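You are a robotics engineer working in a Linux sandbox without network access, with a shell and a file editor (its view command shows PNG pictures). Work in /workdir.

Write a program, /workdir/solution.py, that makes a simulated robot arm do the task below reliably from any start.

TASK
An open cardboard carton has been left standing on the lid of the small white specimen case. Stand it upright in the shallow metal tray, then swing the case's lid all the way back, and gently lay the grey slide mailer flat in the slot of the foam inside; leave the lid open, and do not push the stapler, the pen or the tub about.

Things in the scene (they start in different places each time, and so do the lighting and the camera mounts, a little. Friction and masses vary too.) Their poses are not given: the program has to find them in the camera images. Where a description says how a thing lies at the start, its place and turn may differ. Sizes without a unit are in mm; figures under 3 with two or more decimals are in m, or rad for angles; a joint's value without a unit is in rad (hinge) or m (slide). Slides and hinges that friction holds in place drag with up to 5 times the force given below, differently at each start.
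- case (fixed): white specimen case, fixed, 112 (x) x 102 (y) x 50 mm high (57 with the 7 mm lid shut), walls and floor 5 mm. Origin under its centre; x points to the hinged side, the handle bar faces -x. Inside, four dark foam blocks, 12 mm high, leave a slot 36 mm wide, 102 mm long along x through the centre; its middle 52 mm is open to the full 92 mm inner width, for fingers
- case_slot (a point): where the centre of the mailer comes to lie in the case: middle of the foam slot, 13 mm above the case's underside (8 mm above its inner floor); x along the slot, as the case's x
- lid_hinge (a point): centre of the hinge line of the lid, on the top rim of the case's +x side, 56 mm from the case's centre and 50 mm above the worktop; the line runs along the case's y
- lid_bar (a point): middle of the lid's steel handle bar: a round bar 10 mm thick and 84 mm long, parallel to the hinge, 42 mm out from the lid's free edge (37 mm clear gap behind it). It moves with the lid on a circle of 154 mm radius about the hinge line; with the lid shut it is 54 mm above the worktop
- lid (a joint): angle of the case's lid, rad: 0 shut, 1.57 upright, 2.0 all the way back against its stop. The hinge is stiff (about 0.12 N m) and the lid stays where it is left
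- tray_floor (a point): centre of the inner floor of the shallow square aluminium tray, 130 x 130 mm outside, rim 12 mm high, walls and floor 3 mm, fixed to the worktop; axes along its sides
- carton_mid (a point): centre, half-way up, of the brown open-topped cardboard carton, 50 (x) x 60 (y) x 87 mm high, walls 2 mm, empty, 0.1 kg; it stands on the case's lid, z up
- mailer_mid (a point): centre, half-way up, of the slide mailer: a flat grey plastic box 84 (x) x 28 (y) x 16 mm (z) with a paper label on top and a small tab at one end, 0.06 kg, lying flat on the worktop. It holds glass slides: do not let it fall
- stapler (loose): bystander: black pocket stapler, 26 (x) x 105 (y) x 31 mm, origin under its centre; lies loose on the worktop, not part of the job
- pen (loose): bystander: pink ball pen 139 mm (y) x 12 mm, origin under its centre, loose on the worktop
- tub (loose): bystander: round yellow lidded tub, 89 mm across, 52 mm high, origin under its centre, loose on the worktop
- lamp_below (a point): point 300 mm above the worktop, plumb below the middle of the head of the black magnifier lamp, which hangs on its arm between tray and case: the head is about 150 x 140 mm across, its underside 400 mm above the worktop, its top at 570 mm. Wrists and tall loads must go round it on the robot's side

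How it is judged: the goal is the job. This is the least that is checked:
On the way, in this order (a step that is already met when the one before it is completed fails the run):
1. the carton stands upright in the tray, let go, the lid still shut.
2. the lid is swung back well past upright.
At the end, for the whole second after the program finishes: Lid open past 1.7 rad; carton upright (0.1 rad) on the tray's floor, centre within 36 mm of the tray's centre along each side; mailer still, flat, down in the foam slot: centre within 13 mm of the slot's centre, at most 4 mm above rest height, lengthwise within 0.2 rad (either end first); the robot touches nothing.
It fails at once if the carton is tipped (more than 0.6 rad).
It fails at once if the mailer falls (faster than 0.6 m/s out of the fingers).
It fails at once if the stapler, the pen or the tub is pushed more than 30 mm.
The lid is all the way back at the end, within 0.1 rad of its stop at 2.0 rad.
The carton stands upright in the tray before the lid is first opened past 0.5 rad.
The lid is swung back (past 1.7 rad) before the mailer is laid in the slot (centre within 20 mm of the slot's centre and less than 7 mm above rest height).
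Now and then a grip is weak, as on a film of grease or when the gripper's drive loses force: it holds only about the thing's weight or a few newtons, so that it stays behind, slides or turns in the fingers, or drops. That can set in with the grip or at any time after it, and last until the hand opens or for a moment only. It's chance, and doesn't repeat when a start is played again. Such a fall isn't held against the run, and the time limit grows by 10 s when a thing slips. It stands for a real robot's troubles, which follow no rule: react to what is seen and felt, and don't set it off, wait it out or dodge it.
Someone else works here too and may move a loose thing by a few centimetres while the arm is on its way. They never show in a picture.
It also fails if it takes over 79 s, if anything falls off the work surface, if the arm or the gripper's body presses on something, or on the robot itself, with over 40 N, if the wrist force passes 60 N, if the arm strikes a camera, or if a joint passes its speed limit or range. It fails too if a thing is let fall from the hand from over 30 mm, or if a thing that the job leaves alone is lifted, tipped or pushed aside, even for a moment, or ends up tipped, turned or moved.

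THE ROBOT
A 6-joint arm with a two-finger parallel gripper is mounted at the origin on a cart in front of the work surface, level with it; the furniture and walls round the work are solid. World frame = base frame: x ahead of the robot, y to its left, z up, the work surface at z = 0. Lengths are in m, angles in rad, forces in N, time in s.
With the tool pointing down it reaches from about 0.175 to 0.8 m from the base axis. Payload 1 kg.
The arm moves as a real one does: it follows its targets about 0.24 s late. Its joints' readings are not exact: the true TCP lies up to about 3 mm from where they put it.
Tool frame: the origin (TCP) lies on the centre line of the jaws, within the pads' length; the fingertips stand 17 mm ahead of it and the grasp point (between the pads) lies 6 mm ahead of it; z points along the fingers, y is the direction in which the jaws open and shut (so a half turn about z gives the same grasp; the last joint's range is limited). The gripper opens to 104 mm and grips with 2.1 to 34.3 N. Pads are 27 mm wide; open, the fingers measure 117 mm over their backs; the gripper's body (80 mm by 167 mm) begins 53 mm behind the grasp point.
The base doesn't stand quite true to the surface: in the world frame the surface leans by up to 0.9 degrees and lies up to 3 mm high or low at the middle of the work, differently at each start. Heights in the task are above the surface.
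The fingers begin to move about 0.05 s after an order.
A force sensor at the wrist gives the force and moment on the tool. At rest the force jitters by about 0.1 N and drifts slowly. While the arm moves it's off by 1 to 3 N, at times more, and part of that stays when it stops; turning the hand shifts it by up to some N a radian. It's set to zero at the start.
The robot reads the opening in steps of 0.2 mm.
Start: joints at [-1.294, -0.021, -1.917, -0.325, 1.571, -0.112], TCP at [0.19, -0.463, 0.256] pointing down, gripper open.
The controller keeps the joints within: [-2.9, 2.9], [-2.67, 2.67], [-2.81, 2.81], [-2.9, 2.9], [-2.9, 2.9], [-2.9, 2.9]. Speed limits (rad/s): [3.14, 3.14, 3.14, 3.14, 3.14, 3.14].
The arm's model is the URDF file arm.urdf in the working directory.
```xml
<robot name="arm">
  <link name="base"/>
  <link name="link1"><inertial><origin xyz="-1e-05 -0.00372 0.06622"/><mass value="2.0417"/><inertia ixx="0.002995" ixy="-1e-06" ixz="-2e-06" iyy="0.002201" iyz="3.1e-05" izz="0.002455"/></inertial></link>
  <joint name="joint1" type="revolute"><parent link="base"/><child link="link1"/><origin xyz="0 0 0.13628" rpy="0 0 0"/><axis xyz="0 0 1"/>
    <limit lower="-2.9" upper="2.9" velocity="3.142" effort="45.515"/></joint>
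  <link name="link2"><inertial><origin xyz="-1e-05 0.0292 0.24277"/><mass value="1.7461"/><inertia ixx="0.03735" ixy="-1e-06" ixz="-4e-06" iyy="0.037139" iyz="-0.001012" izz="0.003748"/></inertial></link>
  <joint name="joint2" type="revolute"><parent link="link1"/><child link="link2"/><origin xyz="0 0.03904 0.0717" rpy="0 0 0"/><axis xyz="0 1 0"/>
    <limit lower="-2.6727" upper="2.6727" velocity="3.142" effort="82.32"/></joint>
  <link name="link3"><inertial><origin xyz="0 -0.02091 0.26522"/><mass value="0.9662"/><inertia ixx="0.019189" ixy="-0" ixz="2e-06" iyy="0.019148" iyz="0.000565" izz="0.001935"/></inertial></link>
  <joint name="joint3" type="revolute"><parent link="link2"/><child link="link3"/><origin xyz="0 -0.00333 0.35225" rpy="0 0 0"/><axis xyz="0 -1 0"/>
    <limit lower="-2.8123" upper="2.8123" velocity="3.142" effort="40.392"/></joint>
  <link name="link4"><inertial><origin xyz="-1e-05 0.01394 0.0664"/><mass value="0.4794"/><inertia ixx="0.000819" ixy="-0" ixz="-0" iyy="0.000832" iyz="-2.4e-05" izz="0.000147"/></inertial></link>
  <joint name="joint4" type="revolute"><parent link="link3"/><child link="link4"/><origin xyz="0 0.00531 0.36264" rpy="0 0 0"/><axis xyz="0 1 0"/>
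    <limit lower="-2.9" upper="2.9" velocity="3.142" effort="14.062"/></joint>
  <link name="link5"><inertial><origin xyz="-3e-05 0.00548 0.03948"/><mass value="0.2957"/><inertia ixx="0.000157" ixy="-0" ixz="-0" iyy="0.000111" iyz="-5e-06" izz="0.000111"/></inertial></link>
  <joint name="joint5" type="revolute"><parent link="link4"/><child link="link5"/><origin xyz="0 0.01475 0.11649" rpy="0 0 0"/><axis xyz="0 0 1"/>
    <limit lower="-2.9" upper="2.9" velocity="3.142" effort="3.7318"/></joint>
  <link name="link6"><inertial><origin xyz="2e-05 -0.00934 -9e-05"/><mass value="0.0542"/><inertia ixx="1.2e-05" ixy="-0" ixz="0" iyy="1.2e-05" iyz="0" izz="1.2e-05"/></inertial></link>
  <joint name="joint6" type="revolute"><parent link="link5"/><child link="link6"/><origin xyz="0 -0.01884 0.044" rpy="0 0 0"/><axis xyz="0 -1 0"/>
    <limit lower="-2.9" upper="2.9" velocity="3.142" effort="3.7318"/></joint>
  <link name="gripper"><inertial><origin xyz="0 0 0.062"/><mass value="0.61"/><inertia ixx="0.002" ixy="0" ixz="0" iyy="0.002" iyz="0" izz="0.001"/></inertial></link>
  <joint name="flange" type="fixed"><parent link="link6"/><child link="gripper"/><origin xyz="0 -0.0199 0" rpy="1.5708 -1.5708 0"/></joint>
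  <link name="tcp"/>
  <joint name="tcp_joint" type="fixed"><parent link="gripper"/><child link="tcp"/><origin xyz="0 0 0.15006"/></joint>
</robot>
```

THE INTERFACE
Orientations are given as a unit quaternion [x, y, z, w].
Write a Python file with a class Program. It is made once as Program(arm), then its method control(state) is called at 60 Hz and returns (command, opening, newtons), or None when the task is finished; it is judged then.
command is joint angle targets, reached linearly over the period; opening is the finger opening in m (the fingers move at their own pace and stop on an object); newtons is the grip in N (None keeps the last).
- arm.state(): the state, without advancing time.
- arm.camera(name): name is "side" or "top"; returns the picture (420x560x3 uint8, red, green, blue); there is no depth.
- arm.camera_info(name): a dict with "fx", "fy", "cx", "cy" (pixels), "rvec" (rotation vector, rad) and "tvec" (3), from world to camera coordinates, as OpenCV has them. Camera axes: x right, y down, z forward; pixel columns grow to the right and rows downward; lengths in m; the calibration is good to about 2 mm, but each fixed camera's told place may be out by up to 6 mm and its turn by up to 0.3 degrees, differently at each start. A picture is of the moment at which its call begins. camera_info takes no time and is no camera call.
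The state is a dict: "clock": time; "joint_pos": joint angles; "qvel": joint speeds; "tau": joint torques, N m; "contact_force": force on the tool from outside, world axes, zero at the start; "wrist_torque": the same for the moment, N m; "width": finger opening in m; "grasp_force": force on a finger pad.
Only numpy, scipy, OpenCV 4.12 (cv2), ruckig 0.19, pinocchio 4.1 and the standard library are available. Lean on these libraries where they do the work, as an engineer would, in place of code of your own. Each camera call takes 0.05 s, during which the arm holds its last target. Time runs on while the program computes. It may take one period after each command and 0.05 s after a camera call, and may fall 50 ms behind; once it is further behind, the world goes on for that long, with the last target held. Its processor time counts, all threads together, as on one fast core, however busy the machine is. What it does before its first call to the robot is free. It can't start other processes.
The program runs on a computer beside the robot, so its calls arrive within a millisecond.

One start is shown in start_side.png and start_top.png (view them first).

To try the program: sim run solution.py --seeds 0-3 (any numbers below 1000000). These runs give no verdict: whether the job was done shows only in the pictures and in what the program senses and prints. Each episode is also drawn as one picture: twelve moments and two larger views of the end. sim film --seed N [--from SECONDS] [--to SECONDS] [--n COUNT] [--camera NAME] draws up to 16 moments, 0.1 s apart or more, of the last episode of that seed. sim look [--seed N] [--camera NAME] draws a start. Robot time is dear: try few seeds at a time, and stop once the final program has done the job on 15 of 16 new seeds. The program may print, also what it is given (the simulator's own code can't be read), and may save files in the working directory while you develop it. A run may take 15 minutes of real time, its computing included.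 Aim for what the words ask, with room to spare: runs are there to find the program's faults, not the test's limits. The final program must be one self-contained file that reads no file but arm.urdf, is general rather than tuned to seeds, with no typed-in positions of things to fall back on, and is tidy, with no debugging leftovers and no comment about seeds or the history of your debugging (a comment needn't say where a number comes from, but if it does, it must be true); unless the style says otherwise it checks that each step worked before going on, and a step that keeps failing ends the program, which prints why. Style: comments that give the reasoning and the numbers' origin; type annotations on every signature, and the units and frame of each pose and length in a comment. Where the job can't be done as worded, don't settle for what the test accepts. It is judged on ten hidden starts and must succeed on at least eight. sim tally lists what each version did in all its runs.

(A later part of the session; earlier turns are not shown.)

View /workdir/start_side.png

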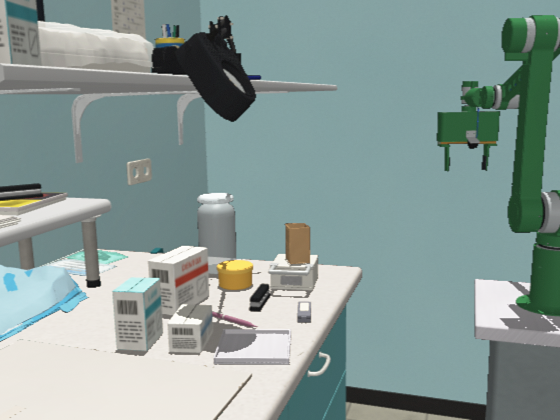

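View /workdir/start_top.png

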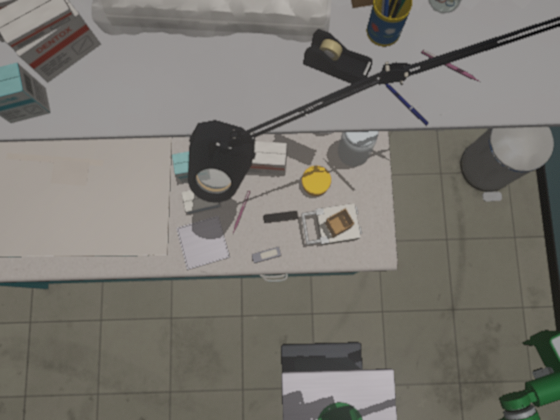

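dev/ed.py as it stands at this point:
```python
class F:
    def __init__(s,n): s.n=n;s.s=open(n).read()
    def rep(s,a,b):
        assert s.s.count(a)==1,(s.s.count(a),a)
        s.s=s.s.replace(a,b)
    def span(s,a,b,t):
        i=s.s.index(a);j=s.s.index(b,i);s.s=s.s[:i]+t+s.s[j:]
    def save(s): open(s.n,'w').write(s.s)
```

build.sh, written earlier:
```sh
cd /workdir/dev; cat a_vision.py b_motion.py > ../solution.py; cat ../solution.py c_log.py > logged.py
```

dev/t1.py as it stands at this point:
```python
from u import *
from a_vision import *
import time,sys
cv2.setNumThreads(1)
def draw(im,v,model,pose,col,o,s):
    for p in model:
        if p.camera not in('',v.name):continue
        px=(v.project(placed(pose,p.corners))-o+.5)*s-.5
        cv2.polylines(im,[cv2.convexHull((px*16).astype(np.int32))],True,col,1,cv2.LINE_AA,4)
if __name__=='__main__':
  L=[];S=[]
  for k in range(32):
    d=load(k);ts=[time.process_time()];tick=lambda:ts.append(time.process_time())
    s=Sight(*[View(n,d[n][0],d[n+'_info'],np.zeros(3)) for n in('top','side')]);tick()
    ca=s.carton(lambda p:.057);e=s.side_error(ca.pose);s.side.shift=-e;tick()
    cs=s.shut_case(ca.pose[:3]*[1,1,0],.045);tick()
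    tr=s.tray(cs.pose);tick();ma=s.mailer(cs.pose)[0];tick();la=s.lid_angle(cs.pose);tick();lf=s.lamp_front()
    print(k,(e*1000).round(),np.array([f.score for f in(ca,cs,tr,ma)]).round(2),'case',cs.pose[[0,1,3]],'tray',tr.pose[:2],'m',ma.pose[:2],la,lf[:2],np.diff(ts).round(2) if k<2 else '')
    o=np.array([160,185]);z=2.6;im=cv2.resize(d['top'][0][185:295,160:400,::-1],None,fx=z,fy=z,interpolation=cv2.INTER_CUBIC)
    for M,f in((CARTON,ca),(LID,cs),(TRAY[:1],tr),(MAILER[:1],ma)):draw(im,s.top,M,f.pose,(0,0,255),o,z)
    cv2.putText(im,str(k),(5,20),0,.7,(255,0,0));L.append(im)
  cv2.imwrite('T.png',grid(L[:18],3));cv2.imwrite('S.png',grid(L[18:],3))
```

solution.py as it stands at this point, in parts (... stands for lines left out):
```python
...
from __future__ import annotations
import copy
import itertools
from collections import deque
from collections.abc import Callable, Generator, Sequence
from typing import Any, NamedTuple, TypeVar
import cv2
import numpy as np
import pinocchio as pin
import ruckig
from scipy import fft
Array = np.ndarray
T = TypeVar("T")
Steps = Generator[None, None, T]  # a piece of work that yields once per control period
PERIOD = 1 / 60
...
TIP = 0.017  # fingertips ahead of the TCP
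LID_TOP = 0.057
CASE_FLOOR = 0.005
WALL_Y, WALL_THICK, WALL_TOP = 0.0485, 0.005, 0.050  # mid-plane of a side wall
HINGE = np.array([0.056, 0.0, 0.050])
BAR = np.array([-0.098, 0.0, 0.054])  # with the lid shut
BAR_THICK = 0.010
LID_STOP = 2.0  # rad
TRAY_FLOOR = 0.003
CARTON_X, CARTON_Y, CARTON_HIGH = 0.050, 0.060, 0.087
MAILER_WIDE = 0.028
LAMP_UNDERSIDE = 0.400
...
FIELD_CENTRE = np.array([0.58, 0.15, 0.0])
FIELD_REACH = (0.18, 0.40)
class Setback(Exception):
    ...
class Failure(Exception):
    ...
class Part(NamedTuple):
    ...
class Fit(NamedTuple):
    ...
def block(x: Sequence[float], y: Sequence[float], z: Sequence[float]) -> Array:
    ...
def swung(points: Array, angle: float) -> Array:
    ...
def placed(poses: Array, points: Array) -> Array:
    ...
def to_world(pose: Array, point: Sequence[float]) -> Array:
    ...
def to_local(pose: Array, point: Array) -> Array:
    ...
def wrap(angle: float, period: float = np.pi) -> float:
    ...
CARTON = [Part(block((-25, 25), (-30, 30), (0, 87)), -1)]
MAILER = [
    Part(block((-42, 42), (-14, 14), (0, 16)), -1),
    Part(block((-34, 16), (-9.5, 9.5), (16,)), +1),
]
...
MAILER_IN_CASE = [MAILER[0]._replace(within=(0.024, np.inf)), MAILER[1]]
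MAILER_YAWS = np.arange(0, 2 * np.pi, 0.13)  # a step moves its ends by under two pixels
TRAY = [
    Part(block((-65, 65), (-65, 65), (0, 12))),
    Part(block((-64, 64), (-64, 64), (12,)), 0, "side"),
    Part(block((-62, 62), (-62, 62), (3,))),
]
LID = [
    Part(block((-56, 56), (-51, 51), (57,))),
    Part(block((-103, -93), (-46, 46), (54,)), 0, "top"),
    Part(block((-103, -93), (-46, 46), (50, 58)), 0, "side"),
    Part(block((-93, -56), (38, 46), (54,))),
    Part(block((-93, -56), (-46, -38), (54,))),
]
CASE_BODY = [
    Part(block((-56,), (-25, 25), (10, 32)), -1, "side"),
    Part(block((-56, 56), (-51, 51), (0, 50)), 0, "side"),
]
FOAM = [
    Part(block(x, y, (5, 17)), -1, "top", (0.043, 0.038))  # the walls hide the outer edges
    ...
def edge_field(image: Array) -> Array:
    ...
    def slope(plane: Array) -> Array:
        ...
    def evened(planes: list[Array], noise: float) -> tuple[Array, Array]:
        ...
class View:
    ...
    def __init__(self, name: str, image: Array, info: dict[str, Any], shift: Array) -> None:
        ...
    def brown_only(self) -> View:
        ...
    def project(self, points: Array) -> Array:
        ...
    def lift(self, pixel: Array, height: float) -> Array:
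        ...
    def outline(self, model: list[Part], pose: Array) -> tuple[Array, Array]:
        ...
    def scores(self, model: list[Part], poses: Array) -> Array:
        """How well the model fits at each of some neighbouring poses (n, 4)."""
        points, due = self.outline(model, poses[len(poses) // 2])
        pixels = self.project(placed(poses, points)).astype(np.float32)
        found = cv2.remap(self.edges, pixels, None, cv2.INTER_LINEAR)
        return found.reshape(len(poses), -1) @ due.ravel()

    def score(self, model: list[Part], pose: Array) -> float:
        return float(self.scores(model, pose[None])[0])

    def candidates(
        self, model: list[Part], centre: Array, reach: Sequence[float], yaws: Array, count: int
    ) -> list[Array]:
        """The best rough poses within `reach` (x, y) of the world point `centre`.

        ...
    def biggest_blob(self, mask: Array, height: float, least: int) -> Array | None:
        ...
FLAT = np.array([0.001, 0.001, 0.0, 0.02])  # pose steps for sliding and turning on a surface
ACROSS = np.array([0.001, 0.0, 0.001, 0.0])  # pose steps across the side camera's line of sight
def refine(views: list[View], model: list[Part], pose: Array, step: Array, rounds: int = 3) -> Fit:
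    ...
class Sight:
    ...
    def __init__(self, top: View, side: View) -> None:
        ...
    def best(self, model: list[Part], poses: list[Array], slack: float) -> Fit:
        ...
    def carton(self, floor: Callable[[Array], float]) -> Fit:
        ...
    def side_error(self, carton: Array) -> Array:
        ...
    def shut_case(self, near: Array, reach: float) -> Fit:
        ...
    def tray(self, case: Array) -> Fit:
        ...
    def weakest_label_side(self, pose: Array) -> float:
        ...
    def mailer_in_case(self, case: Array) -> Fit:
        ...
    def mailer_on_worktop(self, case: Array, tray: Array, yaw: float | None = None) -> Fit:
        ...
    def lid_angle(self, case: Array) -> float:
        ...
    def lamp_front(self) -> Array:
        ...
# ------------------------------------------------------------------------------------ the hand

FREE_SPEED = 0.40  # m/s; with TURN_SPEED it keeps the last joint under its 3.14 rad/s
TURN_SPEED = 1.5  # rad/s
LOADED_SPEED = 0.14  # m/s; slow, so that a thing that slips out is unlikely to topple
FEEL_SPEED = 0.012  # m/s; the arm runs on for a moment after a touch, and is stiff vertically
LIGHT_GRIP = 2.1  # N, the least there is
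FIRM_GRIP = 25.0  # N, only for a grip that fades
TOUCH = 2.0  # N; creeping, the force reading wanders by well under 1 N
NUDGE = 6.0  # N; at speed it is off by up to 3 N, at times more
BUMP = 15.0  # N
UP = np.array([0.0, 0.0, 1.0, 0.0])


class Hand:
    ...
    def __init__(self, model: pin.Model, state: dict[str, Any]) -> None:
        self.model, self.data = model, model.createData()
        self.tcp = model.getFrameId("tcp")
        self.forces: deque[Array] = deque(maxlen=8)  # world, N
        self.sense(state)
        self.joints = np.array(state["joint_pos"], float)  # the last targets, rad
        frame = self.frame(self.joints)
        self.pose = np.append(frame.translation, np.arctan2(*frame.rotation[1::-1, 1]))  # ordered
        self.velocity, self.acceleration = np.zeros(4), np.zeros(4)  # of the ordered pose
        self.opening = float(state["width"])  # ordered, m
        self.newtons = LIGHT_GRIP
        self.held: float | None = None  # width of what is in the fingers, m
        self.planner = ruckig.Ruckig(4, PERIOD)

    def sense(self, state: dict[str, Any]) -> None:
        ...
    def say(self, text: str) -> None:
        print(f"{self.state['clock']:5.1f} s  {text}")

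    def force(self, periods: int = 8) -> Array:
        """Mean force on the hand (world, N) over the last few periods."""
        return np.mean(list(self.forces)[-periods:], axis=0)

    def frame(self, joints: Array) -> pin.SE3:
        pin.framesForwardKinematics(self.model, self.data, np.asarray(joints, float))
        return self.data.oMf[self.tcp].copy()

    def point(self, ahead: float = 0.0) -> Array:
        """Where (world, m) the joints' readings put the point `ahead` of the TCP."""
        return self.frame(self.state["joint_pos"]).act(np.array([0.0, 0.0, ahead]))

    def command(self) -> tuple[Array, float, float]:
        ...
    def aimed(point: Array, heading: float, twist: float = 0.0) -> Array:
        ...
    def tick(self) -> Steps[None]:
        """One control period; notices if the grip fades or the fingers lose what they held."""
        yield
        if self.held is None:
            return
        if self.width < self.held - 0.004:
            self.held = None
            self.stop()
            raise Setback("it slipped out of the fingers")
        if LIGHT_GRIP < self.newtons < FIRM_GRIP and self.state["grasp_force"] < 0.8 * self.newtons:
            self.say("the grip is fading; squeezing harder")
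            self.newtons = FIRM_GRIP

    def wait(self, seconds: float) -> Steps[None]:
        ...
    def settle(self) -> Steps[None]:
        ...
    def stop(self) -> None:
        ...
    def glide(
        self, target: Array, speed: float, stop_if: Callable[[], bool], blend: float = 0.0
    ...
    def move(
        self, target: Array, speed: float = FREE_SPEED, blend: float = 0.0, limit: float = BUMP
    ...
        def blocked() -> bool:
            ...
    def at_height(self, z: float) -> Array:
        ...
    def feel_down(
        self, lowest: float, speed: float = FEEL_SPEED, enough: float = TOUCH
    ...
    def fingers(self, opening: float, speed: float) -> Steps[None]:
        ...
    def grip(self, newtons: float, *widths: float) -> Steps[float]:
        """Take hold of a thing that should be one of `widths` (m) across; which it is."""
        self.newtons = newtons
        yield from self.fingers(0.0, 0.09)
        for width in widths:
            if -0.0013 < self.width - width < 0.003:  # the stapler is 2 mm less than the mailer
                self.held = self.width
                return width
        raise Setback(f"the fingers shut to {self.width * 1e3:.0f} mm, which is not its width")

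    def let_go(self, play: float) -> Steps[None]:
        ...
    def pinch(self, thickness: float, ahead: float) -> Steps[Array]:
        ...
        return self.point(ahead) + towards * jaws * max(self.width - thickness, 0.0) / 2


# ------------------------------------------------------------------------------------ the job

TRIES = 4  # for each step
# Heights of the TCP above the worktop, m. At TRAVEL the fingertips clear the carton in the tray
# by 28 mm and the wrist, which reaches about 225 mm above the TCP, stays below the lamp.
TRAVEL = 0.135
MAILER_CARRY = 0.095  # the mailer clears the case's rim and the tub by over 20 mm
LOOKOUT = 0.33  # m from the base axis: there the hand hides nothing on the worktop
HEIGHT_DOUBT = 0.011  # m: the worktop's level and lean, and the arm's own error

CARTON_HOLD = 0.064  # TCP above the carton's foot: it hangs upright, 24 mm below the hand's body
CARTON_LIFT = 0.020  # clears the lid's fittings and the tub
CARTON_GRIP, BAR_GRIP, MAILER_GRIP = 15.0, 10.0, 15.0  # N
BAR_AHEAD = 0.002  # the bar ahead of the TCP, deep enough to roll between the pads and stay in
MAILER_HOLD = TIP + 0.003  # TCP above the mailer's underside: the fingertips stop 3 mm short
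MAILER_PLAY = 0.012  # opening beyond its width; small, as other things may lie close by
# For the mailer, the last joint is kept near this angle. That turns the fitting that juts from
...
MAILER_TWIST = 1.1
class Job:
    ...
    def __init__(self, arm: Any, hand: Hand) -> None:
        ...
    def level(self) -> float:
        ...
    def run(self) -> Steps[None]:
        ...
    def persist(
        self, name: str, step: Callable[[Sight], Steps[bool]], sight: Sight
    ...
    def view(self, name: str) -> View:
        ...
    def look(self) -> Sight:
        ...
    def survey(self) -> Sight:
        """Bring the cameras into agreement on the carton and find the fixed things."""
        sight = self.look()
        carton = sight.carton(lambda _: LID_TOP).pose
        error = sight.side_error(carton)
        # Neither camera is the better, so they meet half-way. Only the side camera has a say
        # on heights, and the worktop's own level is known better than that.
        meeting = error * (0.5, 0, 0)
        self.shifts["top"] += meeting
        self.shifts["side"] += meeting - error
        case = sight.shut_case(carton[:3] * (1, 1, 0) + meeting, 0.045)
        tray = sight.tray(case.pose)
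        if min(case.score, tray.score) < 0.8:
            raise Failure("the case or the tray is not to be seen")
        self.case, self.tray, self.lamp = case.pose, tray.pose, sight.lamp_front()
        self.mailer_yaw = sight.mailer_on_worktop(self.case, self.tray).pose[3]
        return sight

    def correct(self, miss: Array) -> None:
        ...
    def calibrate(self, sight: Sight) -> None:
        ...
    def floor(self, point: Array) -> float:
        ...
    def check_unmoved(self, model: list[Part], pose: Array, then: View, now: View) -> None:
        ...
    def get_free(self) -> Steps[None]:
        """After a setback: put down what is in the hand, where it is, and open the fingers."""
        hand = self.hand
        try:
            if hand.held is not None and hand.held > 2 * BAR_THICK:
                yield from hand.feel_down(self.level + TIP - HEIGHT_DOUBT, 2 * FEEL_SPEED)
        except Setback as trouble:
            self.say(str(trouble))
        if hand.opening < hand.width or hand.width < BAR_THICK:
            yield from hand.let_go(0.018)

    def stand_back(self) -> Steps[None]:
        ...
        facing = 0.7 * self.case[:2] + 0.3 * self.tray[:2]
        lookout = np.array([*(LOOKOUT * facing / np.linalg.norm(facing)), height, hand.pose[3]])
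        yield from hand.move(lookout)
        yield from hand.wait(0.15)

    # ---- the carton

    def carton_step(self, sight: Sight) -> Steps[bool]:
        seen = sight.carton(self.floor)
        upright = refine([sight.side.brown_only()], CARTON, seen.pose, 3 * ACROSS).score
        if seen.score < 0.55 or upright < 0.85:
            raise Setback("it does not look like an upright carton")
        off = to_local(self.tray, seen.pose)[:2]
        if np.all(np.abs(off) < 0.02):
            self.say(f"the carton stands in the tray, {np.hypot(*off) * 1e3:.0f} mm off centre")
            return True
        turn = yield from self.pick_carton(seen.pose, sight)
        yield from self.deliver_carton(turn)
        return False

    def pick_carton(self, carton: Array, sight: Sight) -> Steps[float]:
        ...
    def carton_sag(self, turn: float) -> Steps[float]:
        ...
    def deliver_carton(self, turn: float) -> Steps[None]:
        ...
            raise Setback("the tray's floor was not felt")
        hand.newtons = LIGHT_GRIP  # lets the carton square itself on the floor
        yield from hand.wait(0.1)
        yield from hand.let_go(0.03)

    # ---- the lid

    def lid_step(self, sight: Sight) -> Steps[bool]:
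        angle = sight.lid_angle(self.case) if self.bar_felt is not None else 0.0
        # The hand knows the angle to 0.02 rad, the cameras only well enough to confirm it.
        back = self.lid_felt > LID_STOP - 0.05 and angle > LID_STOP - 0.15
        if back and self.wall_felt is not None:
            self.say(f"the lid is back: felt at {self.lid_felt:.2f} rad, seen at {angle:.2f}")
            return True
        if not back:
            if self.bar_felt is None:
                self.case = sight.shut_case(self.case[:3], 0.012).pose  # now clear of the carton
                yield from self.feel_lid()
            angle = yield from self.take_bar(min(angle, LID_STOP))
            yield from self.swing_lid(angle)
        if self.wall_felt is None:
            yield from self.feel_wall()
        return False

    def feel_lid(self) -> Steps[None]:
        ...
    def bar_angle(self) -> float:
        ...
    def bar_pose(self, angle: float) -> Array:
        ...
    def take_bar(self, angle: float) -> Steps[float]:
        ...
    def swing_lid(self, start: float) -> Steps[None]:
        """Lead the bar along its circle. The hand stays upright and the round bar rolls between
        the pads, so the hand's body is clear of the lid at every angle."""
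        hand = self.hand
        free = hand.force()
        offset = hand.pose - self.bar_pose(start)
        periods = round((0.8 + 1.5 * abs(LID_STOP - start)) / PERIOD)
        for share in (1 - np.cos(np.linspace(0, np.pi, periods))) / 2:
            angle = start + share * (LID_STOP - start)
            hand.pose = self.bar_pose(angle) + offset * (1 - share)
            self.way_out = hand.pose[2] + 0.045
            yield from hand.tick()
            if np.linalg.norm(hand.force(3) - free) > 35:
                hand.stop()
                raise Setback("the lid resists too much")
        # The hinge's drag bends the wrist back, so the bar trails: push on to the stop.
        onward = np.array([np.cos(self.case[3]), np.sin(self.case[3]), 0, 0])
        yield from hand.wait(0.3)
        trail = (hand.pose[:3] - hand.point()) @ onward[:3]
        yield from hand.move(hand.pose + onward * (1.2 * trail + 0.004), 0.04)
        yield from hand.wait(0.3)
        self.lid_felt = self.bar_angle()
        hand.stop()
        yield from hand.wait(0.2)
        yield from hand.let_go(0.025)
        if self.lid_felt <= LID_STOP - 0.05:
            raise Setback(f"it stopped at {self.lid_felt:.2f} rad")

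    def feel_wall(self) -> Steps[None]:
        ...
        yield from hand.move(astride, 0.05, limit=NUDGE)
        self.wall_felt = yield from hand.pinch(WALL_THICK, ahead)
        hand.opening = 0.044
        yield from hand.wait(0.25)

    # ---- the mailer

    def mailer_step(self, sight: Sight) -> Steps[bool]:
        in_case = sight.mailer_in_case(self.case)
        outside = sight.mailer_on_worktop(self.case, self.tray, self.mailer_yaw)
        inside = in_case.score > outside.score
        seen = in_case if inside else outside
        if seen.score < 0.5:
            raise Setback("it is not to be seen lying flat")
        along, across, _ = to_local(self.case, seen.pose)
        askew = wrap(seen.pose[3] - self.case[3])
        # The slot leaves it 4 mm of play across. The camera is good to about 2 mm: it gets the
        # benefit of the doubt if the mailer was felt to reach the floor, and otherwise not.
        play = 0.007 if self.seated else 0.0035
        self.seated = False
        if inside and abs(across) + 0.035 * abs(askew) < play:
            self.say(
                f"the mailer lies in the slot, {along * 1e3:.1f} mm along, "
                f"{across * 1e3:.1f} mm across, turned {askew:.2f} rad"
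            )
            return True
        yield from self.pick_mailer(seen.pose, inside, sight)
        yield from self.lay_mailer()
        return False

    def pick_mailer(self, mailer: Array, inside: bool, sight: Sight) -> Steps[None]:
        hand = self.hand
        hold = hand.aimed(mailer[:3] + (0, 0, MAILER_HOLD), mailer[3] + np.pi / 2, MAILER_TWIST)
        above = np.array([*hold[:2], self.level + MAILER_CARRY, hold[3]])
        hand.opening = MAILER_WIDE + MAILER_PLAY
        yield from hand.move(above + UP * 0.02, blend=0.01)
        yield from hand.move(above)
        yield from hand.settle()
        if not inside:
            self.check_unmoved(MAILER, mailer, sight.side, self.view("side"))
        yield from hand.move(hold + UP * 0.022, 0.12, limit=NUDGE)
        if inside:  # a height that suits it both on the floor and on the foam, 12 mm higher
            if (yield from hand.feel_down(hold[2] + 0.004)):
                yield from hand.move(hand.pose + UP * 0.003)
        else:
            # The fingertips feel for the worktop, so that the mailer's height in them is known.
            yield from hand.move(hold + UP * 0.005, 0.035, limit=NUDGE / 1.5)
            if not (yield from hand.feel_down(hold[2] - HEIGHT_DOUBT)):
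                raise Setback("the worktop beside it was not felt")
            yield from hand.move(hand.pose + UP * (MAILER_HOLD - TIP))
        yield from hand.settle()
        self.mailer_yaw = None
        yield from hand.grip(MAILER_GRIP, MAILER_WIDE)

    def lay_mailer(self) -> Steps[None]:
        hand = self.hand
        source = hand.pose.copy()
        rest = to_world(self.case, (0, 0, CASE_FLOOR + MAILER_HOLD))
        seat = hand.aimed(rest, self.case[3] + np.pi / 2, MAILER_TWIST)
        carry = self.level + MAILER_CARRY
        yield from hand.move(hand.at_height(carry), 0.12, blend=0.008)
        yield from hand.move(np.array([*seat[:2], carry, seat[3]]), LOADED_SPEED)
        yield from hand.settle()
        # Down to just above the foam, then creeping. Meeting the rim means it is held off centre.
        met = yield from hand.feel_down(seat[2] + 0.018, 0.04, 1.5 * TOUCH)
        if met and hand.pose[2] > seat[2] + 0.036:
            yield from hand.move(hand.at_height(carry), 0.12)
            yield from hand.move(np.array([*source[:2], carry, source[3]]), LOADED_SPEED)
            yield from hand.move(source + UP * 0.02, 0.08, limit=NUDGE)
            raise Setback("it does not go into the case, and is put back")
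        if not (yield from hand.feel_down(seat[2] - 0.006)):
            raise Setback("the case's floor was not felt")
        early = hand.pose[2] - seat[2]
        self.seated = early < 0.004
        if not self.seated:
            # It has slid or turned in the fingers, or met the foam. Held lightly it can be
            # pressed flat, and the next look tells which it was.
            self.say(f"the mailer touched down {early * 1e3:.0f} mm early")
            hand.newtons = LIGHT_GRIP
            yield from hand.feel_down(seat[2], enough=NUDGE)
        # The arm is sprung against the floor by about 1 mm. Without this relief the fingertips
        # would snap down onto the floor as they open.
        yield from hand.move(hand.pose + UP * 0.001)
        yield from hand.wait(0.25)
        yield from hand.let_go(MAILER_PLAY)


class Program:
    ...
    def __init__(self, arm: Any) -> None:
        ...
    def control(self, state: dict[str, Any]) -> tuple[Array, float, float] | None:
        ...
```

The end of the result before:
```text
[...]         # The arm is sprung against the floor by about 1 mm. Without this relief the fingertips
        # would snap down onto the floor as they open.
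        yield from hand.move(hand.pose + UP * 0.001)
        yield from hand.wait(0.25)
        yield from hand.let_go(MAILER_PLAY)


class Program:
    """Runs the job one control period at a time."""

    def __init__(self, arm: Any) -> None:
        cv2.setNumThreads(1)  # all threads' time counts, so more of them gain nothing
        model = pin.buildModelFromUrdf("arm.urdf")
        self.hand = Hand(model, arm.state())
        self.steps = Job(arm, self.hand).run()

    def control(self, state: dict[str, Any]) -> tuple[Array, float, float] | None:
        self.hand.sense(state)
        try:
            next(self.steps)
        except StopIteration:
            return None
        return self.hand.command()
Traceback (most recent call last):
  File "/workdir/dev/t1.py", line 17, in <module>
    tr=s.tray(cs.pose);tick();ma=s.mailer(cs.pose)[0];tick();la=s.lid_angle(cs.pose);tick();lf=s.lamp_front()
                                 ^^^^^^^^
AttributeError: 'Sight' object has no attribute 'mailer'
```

```bash
cd /workdir/dev; python3 - <<'E'
from ed import F
f=F('b_motion.py')
f.rep("about 225 mm","about 235 mm")
f.rep('''FIRM_GRIP = 25.0  # N, only for a grip that fades
''','')
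f.rep('''        if LIGHT_GRIP < self.newtons < FIRM_GRIP and self.state["grasp_force"] < 0.8 * self.newtons:
            self.say("the grip is fading; squeezing harder")
            self.newtons = FIRM_GRIP
''','''        if not self.faded and self.state["grasp_force"] < 0.8 * self.newtons:
            self.say("the grip is fading; squeezing harder")
            self.faded = True
            self.newtons *= 1.6
''')
f.rep('''        self.planner =''','''        self.faded = False  # the present grip has been felt to weaken
        self.planner =''')
f.rep("                self.held = self.width\n","                self.held, self.faded = self.width, False\n")
f.rep('''        yield from hand.move(hand.pose + onward * (1.2 * trail + 0.004), 0.04)
''','''        drag = hand.force()
        beyond = hand.pose + onward * (1.2 * trail + 0.004)
        yield from hand.glide(beyond, 0.04, lambda: np.linalg.norm(hand.force(3) - drag) > NUDGE)
''')
f.rep('''        if hand.opening < hand.width or hand.width < BAR_THICK:
            yield from hand.let_go(0.018)
''','''        if hand.opening == 0:
            yield from hand.let_go(MAILER_PLAY)
''')
f.rep("        # The hand knows the angle to 0.02 rad, the cameras only well enough to confirm it.","        # The hand knows the angle better; the cameras only confirm that the lid stayed there.")
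f.rep("        # Neither camera is the better, so they meet half-way. Only the side camera has a say\n        # on heights, and the worktop's own level is known better than that.","        # Along x neither camera is the better, so they meet half-way. In height it is the side\n        # camera that gives way, as the worktop's level is known better than that camera's.")
f.rep('''    def frame(self, joints: Array) -> pin.SE3:
''','''    def frame(self, joints: Array) -> pin.SE3:
        """The tool frame in the world (m) at these joint angles (rad)."""
''')
f.rep('''    def carton_step(self, sight: Sight) -> Steps[bool]:
''','''    def carton_step(self, sight: Sight) -> Steps[bool]:
        """True if the carton is seen standing in the tray; otherwise takes it there."""
''')
f.rep('''    def lid_step(self, sight: Sight) -> Steps[bool]:
''','''    def lid_step(self, sight: Sight) -> Steps[bool]:
        """True if the lid is back and the case has been felt; otherwise does what is missing."""
''')
f.rep('''    def mailer_step(self, sight: Sight) -> Steps[bool]:
''','''    def mailer_step(self, sight: Sight) -> Steps[bool]:
        """True if the mailer is seen in the slot; otherwise takes it there."""
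''')
f.rep('''inside: bool, sight: Sight) -> Steps[None]:
''','''inside: bool, sight: Sight) -> Steps[None]:
        """Grip the middle of the mailer at the pose `mailer`, on the worktop or in the case."""
''')
f.rep('''    def lay_mailer(self) -> Steps[None]:
''','''    def lay_mailer(self) -> Steps[None]:
        """Carry the mailer over the slot and let it go only once it is felt to rest."""
''')
f.rep("CARTON_HOLD = 0.064  # TCP above the carton's foot: it hangs upright, 24 mm below the hand's body","# Grips. Lengths in m, upwards along the fingers unless said otherwise.\nCARTON_HOLD = 0.064  # TCP above the carton's foot: it hangs upright, 24 mm below the hand's body")
f.rep("# Grips. Lengths in m, upwards along the fingers unless said otherwise.","# How things are held; lengths in m.")
f.save()
f=F('a_vision.py')
f.rep('''    def score(self, model: list[Part], pose: Array) -> float:
''','''    def score(self, model: list[Part], pose: Array) -> float:
        """How well the model fits at one pose."""
''')
f.save()
E
sh build.sh; sed -i 's/ma=s.mailer(cs.pose)\[0\]/ma=s.mailer_on_worktop(cs.pose,tr.pose)/' t1.py; python3 t1.py | sed 's/.*m \[/[/' | tr '\n' ' '; echo; awk 'length>100{print FILENAME":"FNR}' ../solution.py; grep -n DBG ../solution.py; cd ..; sim run solution.py --seeds 100-107
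```

```text
[0.5168 0.1727] 0.0 [0.5661 0.2879] [0.12 0.17 0.6  0.4  0.54 0.53] [0.524  0.0945] 0.0 [0.5566 0.2826] [0.11 0.15 0.54 0.4  0.38 0.52] [0.5179 0.2063] 0.04 [0.5712 0.2815]  [0.519  0.1697] 0.0 [0.5649 0.2777]  [0.6071 0.1109] 0.0 [0.562 0.286]  [0.494  0.2186] 0.0 [0.5554 0.2627]  [0.5891 0.1084] 0.0 [0.5705 0.2913]  [0.5462 0.1164] 0.0 [0.5532 0.2659]  [0.6062 0.036 ] 0.0 [0.5602 0.2821]  [0.6159 0.1573] 0.0 [0.5718 0.2918]  [0.5225 0.1147] 0.0 [0.5572 0.2877]  
seed 100: ran (49.73 s, 1.38 s of it while the program computed)
  peaks (forces smoothed over 0.04 s; joint_speed as a share of its limit): {'wrist_N': 13.92, 'joint_speed': 0.52}
  printed:
     15.0 s  the carton stands in the tray, 11 mm off centre
     33.4 s  the lid is back: felt at 2.00 rad, seen at 2.00
     48.0 s  the mailer lies in the slot, 0.1 mm along, 0.1 mm across, turned 0.03 rad
     48.0 s  the lid is back: felt at 2.00 rad, seen at 2.00
     48.0 s  the carton stands in the tray, 11 mm off centre
     48.0 s  done: carton in the tray, lid back, mailer in its slot
seed 101: ran (50.53 s, 1.39 s of it while the program computed)
  peaks (forces smoothed over 0.04 s; joint_speed as a share of its limit): {'wrist_N': 21.17, 'joint_speed': 0.52}
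  printed:
     15.2 s  the carton stands in the tray, 3 mm off centre
     33.7 s  the lid is back: felt at 1.99 rad, seen at 2.00
     48.8 s  the mailer lies in the slot, 1.0 mm along, -0.2 mm across, turned 0.03 rad
     48.8 s  the lid is back: felt at 1.99 rad, seen at 2.00
     48.8 s  the carton stands in the tray, 3 mm off centre
     48.8 s  done: carton in the tray, lid back, mailer in its slot
seed 102: ran (49.59 s, 1.49 s of it while the program computed)
  peaks (forces smoothed over 0.04 s; joint_speed as a share of its limit): {'wrist_N': 14.52, 'joint_speed': 0.54}; upsets: ['mailer was moved 26 mm at 2.4 s']
  printed:
     14.0 s  the carton stands in the tray, 4 mm off centre
     32.9 s  the lid is back: felt at 2.00 rad, seen at 2.02
     47.9 s  the mailer lies in the slot, -1.5 mm along, -0.1 mm across, turned -0.02 rad
     47.9 s  the lid is back: felt at 2.00 rad, seen at 2.00
     47.9 s  the carton stands in the tray, 4 mm off centre
     47.9 s  done: carton in the tray, lid back, mailer in its slot
seed 103: ran (49.77 s, 1.42 s of it while the program computed)
  peaks (forces smoothed over 0.04 s; joint_speed as a share of its limit): {'wrist_N': 14.94, 'joint_speed': 0.54}; upsets: ['mailer was moved 18 mm at 3.3 s']
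  printed:
     14.8 s  the carton stands in the tray, 10 mm off centre
     33.5 s  the lid is back: felt at 2.00 rad, seen at 2.02
     48.0 s  the mailer lies in the slot, -1.7 mm along, -0.8 mm across, turned -0.00 rad
     48.0 s  the lid is back: felt at 2.00 rad, seen at 2.00
     48.0 s  the carton stands in the tray, 10 mm off centre
     48.0 s  done: carton in the tray, lid back, mailer in its slot
seed 104: ran (49.01 s, 1.52 s of it while the program computed)
  peaks (forces smoothed over 0.04 s; joint_speed as a share of its limit): {'wrist_N': 14.3, 'joint_speed': 0.53}
  printed:
     14.5 s  the carton stands in the tray, 3 mm off centre
     32.9 s  the lid is back: felt at 2.01 rad, seen at 2.00
     47.3 s  the mailer lies in the slot, 0.1 mm along, 0.1 mm across, turned 0.00 rad
     47.3 s  the lid is back: felt at 2.01 rad, seen at 2.00
     47.3 s  the carton stands in the tray, 3 mm off centre
     47.3 s  done: carton in the tray, lid back, mailer in its slot
seed 105: ran (51.03 s, 1.52 s of it while the program computed)
  peaks (forces smoothed over 0.04 s; joint_speed as a share of its limit): {'wrist_N': 12.41, 'joint_speed': 0.53}; upsets: ['mailer was moved 29 mm at 7.1 s']
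  printed:
     15.4 s  the carton stands in the tray, 10 mm off centre
     34.1 s  the lid is back: felt at 1.98 rad, seen at 2.00
     49.3 s  the mailer lies in the slot, -0.1 mm along, 0.1 mm across, turned 0.00 rad
     49.3 s  the lid is back: felt at 1.98 rad, seen at 2.00
     49.3 s  the carton stands in the tray, 10 mm off centre
     49.3 s  done: carton in the tray, lid back, mailer in its slot
seed 106: ran (49.61 s, 1.39 s of it while the program computed)
  peaks (forces smoothed over 0.04 s; joint_speed as a share of its limit): {'wrist_N': 19.87, 'joint_speed': 0.53}
  printed:
     14.4 s  the carton stands in the tray, 6 mm off centre
     33.0 s  the lid is back: felt at 2.01 rad, seen at 2.00
     47.9 s  the mailer lies in the slot, -2.3 mm along, -0.3 mm across, turned -0.02 rad
     47.9 s  the lid is back: felt at 2.01 rad, seen at 2.00
     47.9 s  the carton stands in the tray, 5 mm off centre
     47.9 s  done: carton in the tray, lid back, mailer in its slot
seed 107: ran (50.6 s, 1.6 s of it while the program computed)
  peaks (forces smoothed over 0.04 s; joint_speed as a share of its limit): {'wrist_N': 16.81, 'joint_speed': 0.52}
  printed:
     15.4 s  the carton stands in the tray, 7 mm off centre
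     33.9 s  the lid is back: felt at 1.99 rad, seen at 2.00
     48.9 s  the mailer lies in the slot, -0.0 mm along, 0.1 mm across, turned 0.02 rad
     48.9 s  the lid is back: felt at 1.99 rad, seen at 1.98
     48.9 s  the carton stands in the tray, 7 mm off centre
     48.9 s  done: carton in the tray, lid back, mailer in its slot
seed 100 drawn, picture: /workdir/pics/film_65_100.png
seed 101 drawn, picture: /workdir/pics/film_65_101.png
seed 102 drawn, picture: /workdir/pics/film_65_102.png
seed 103 drawn, picture: /workdir/pics/film_65_103.png
seed 104 drawn, picture: /workdir/pics/film_65_104.png
seed 105 drawn, picture: /workdir/pics/film_65_105.png
seed 106 drawn, picture: /workdir/pics/film_65_106.png
seed 107 drawn, picture: /workdir/pics/film_65_107.png
8 run
Traceback (most recent call last):
  File "/workdir/dev/t1.py", line 17, in <module>
    tr=s.tray(cs.pose);tick();ma=s.mailer_on_worktop(cs.pose,tr.pose);tick();la=s.lid_angle(cs.pose);tick();lf=s.lamp_front()
                                                                                                               ~~~~~~~~~~~~^^
  File "/workdir/dev/a_vision.py", line 415, in lamp_front
    raise Setback("the lamp is not to be seen")
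a_vision.Setback: the lamp is not to be seen
```

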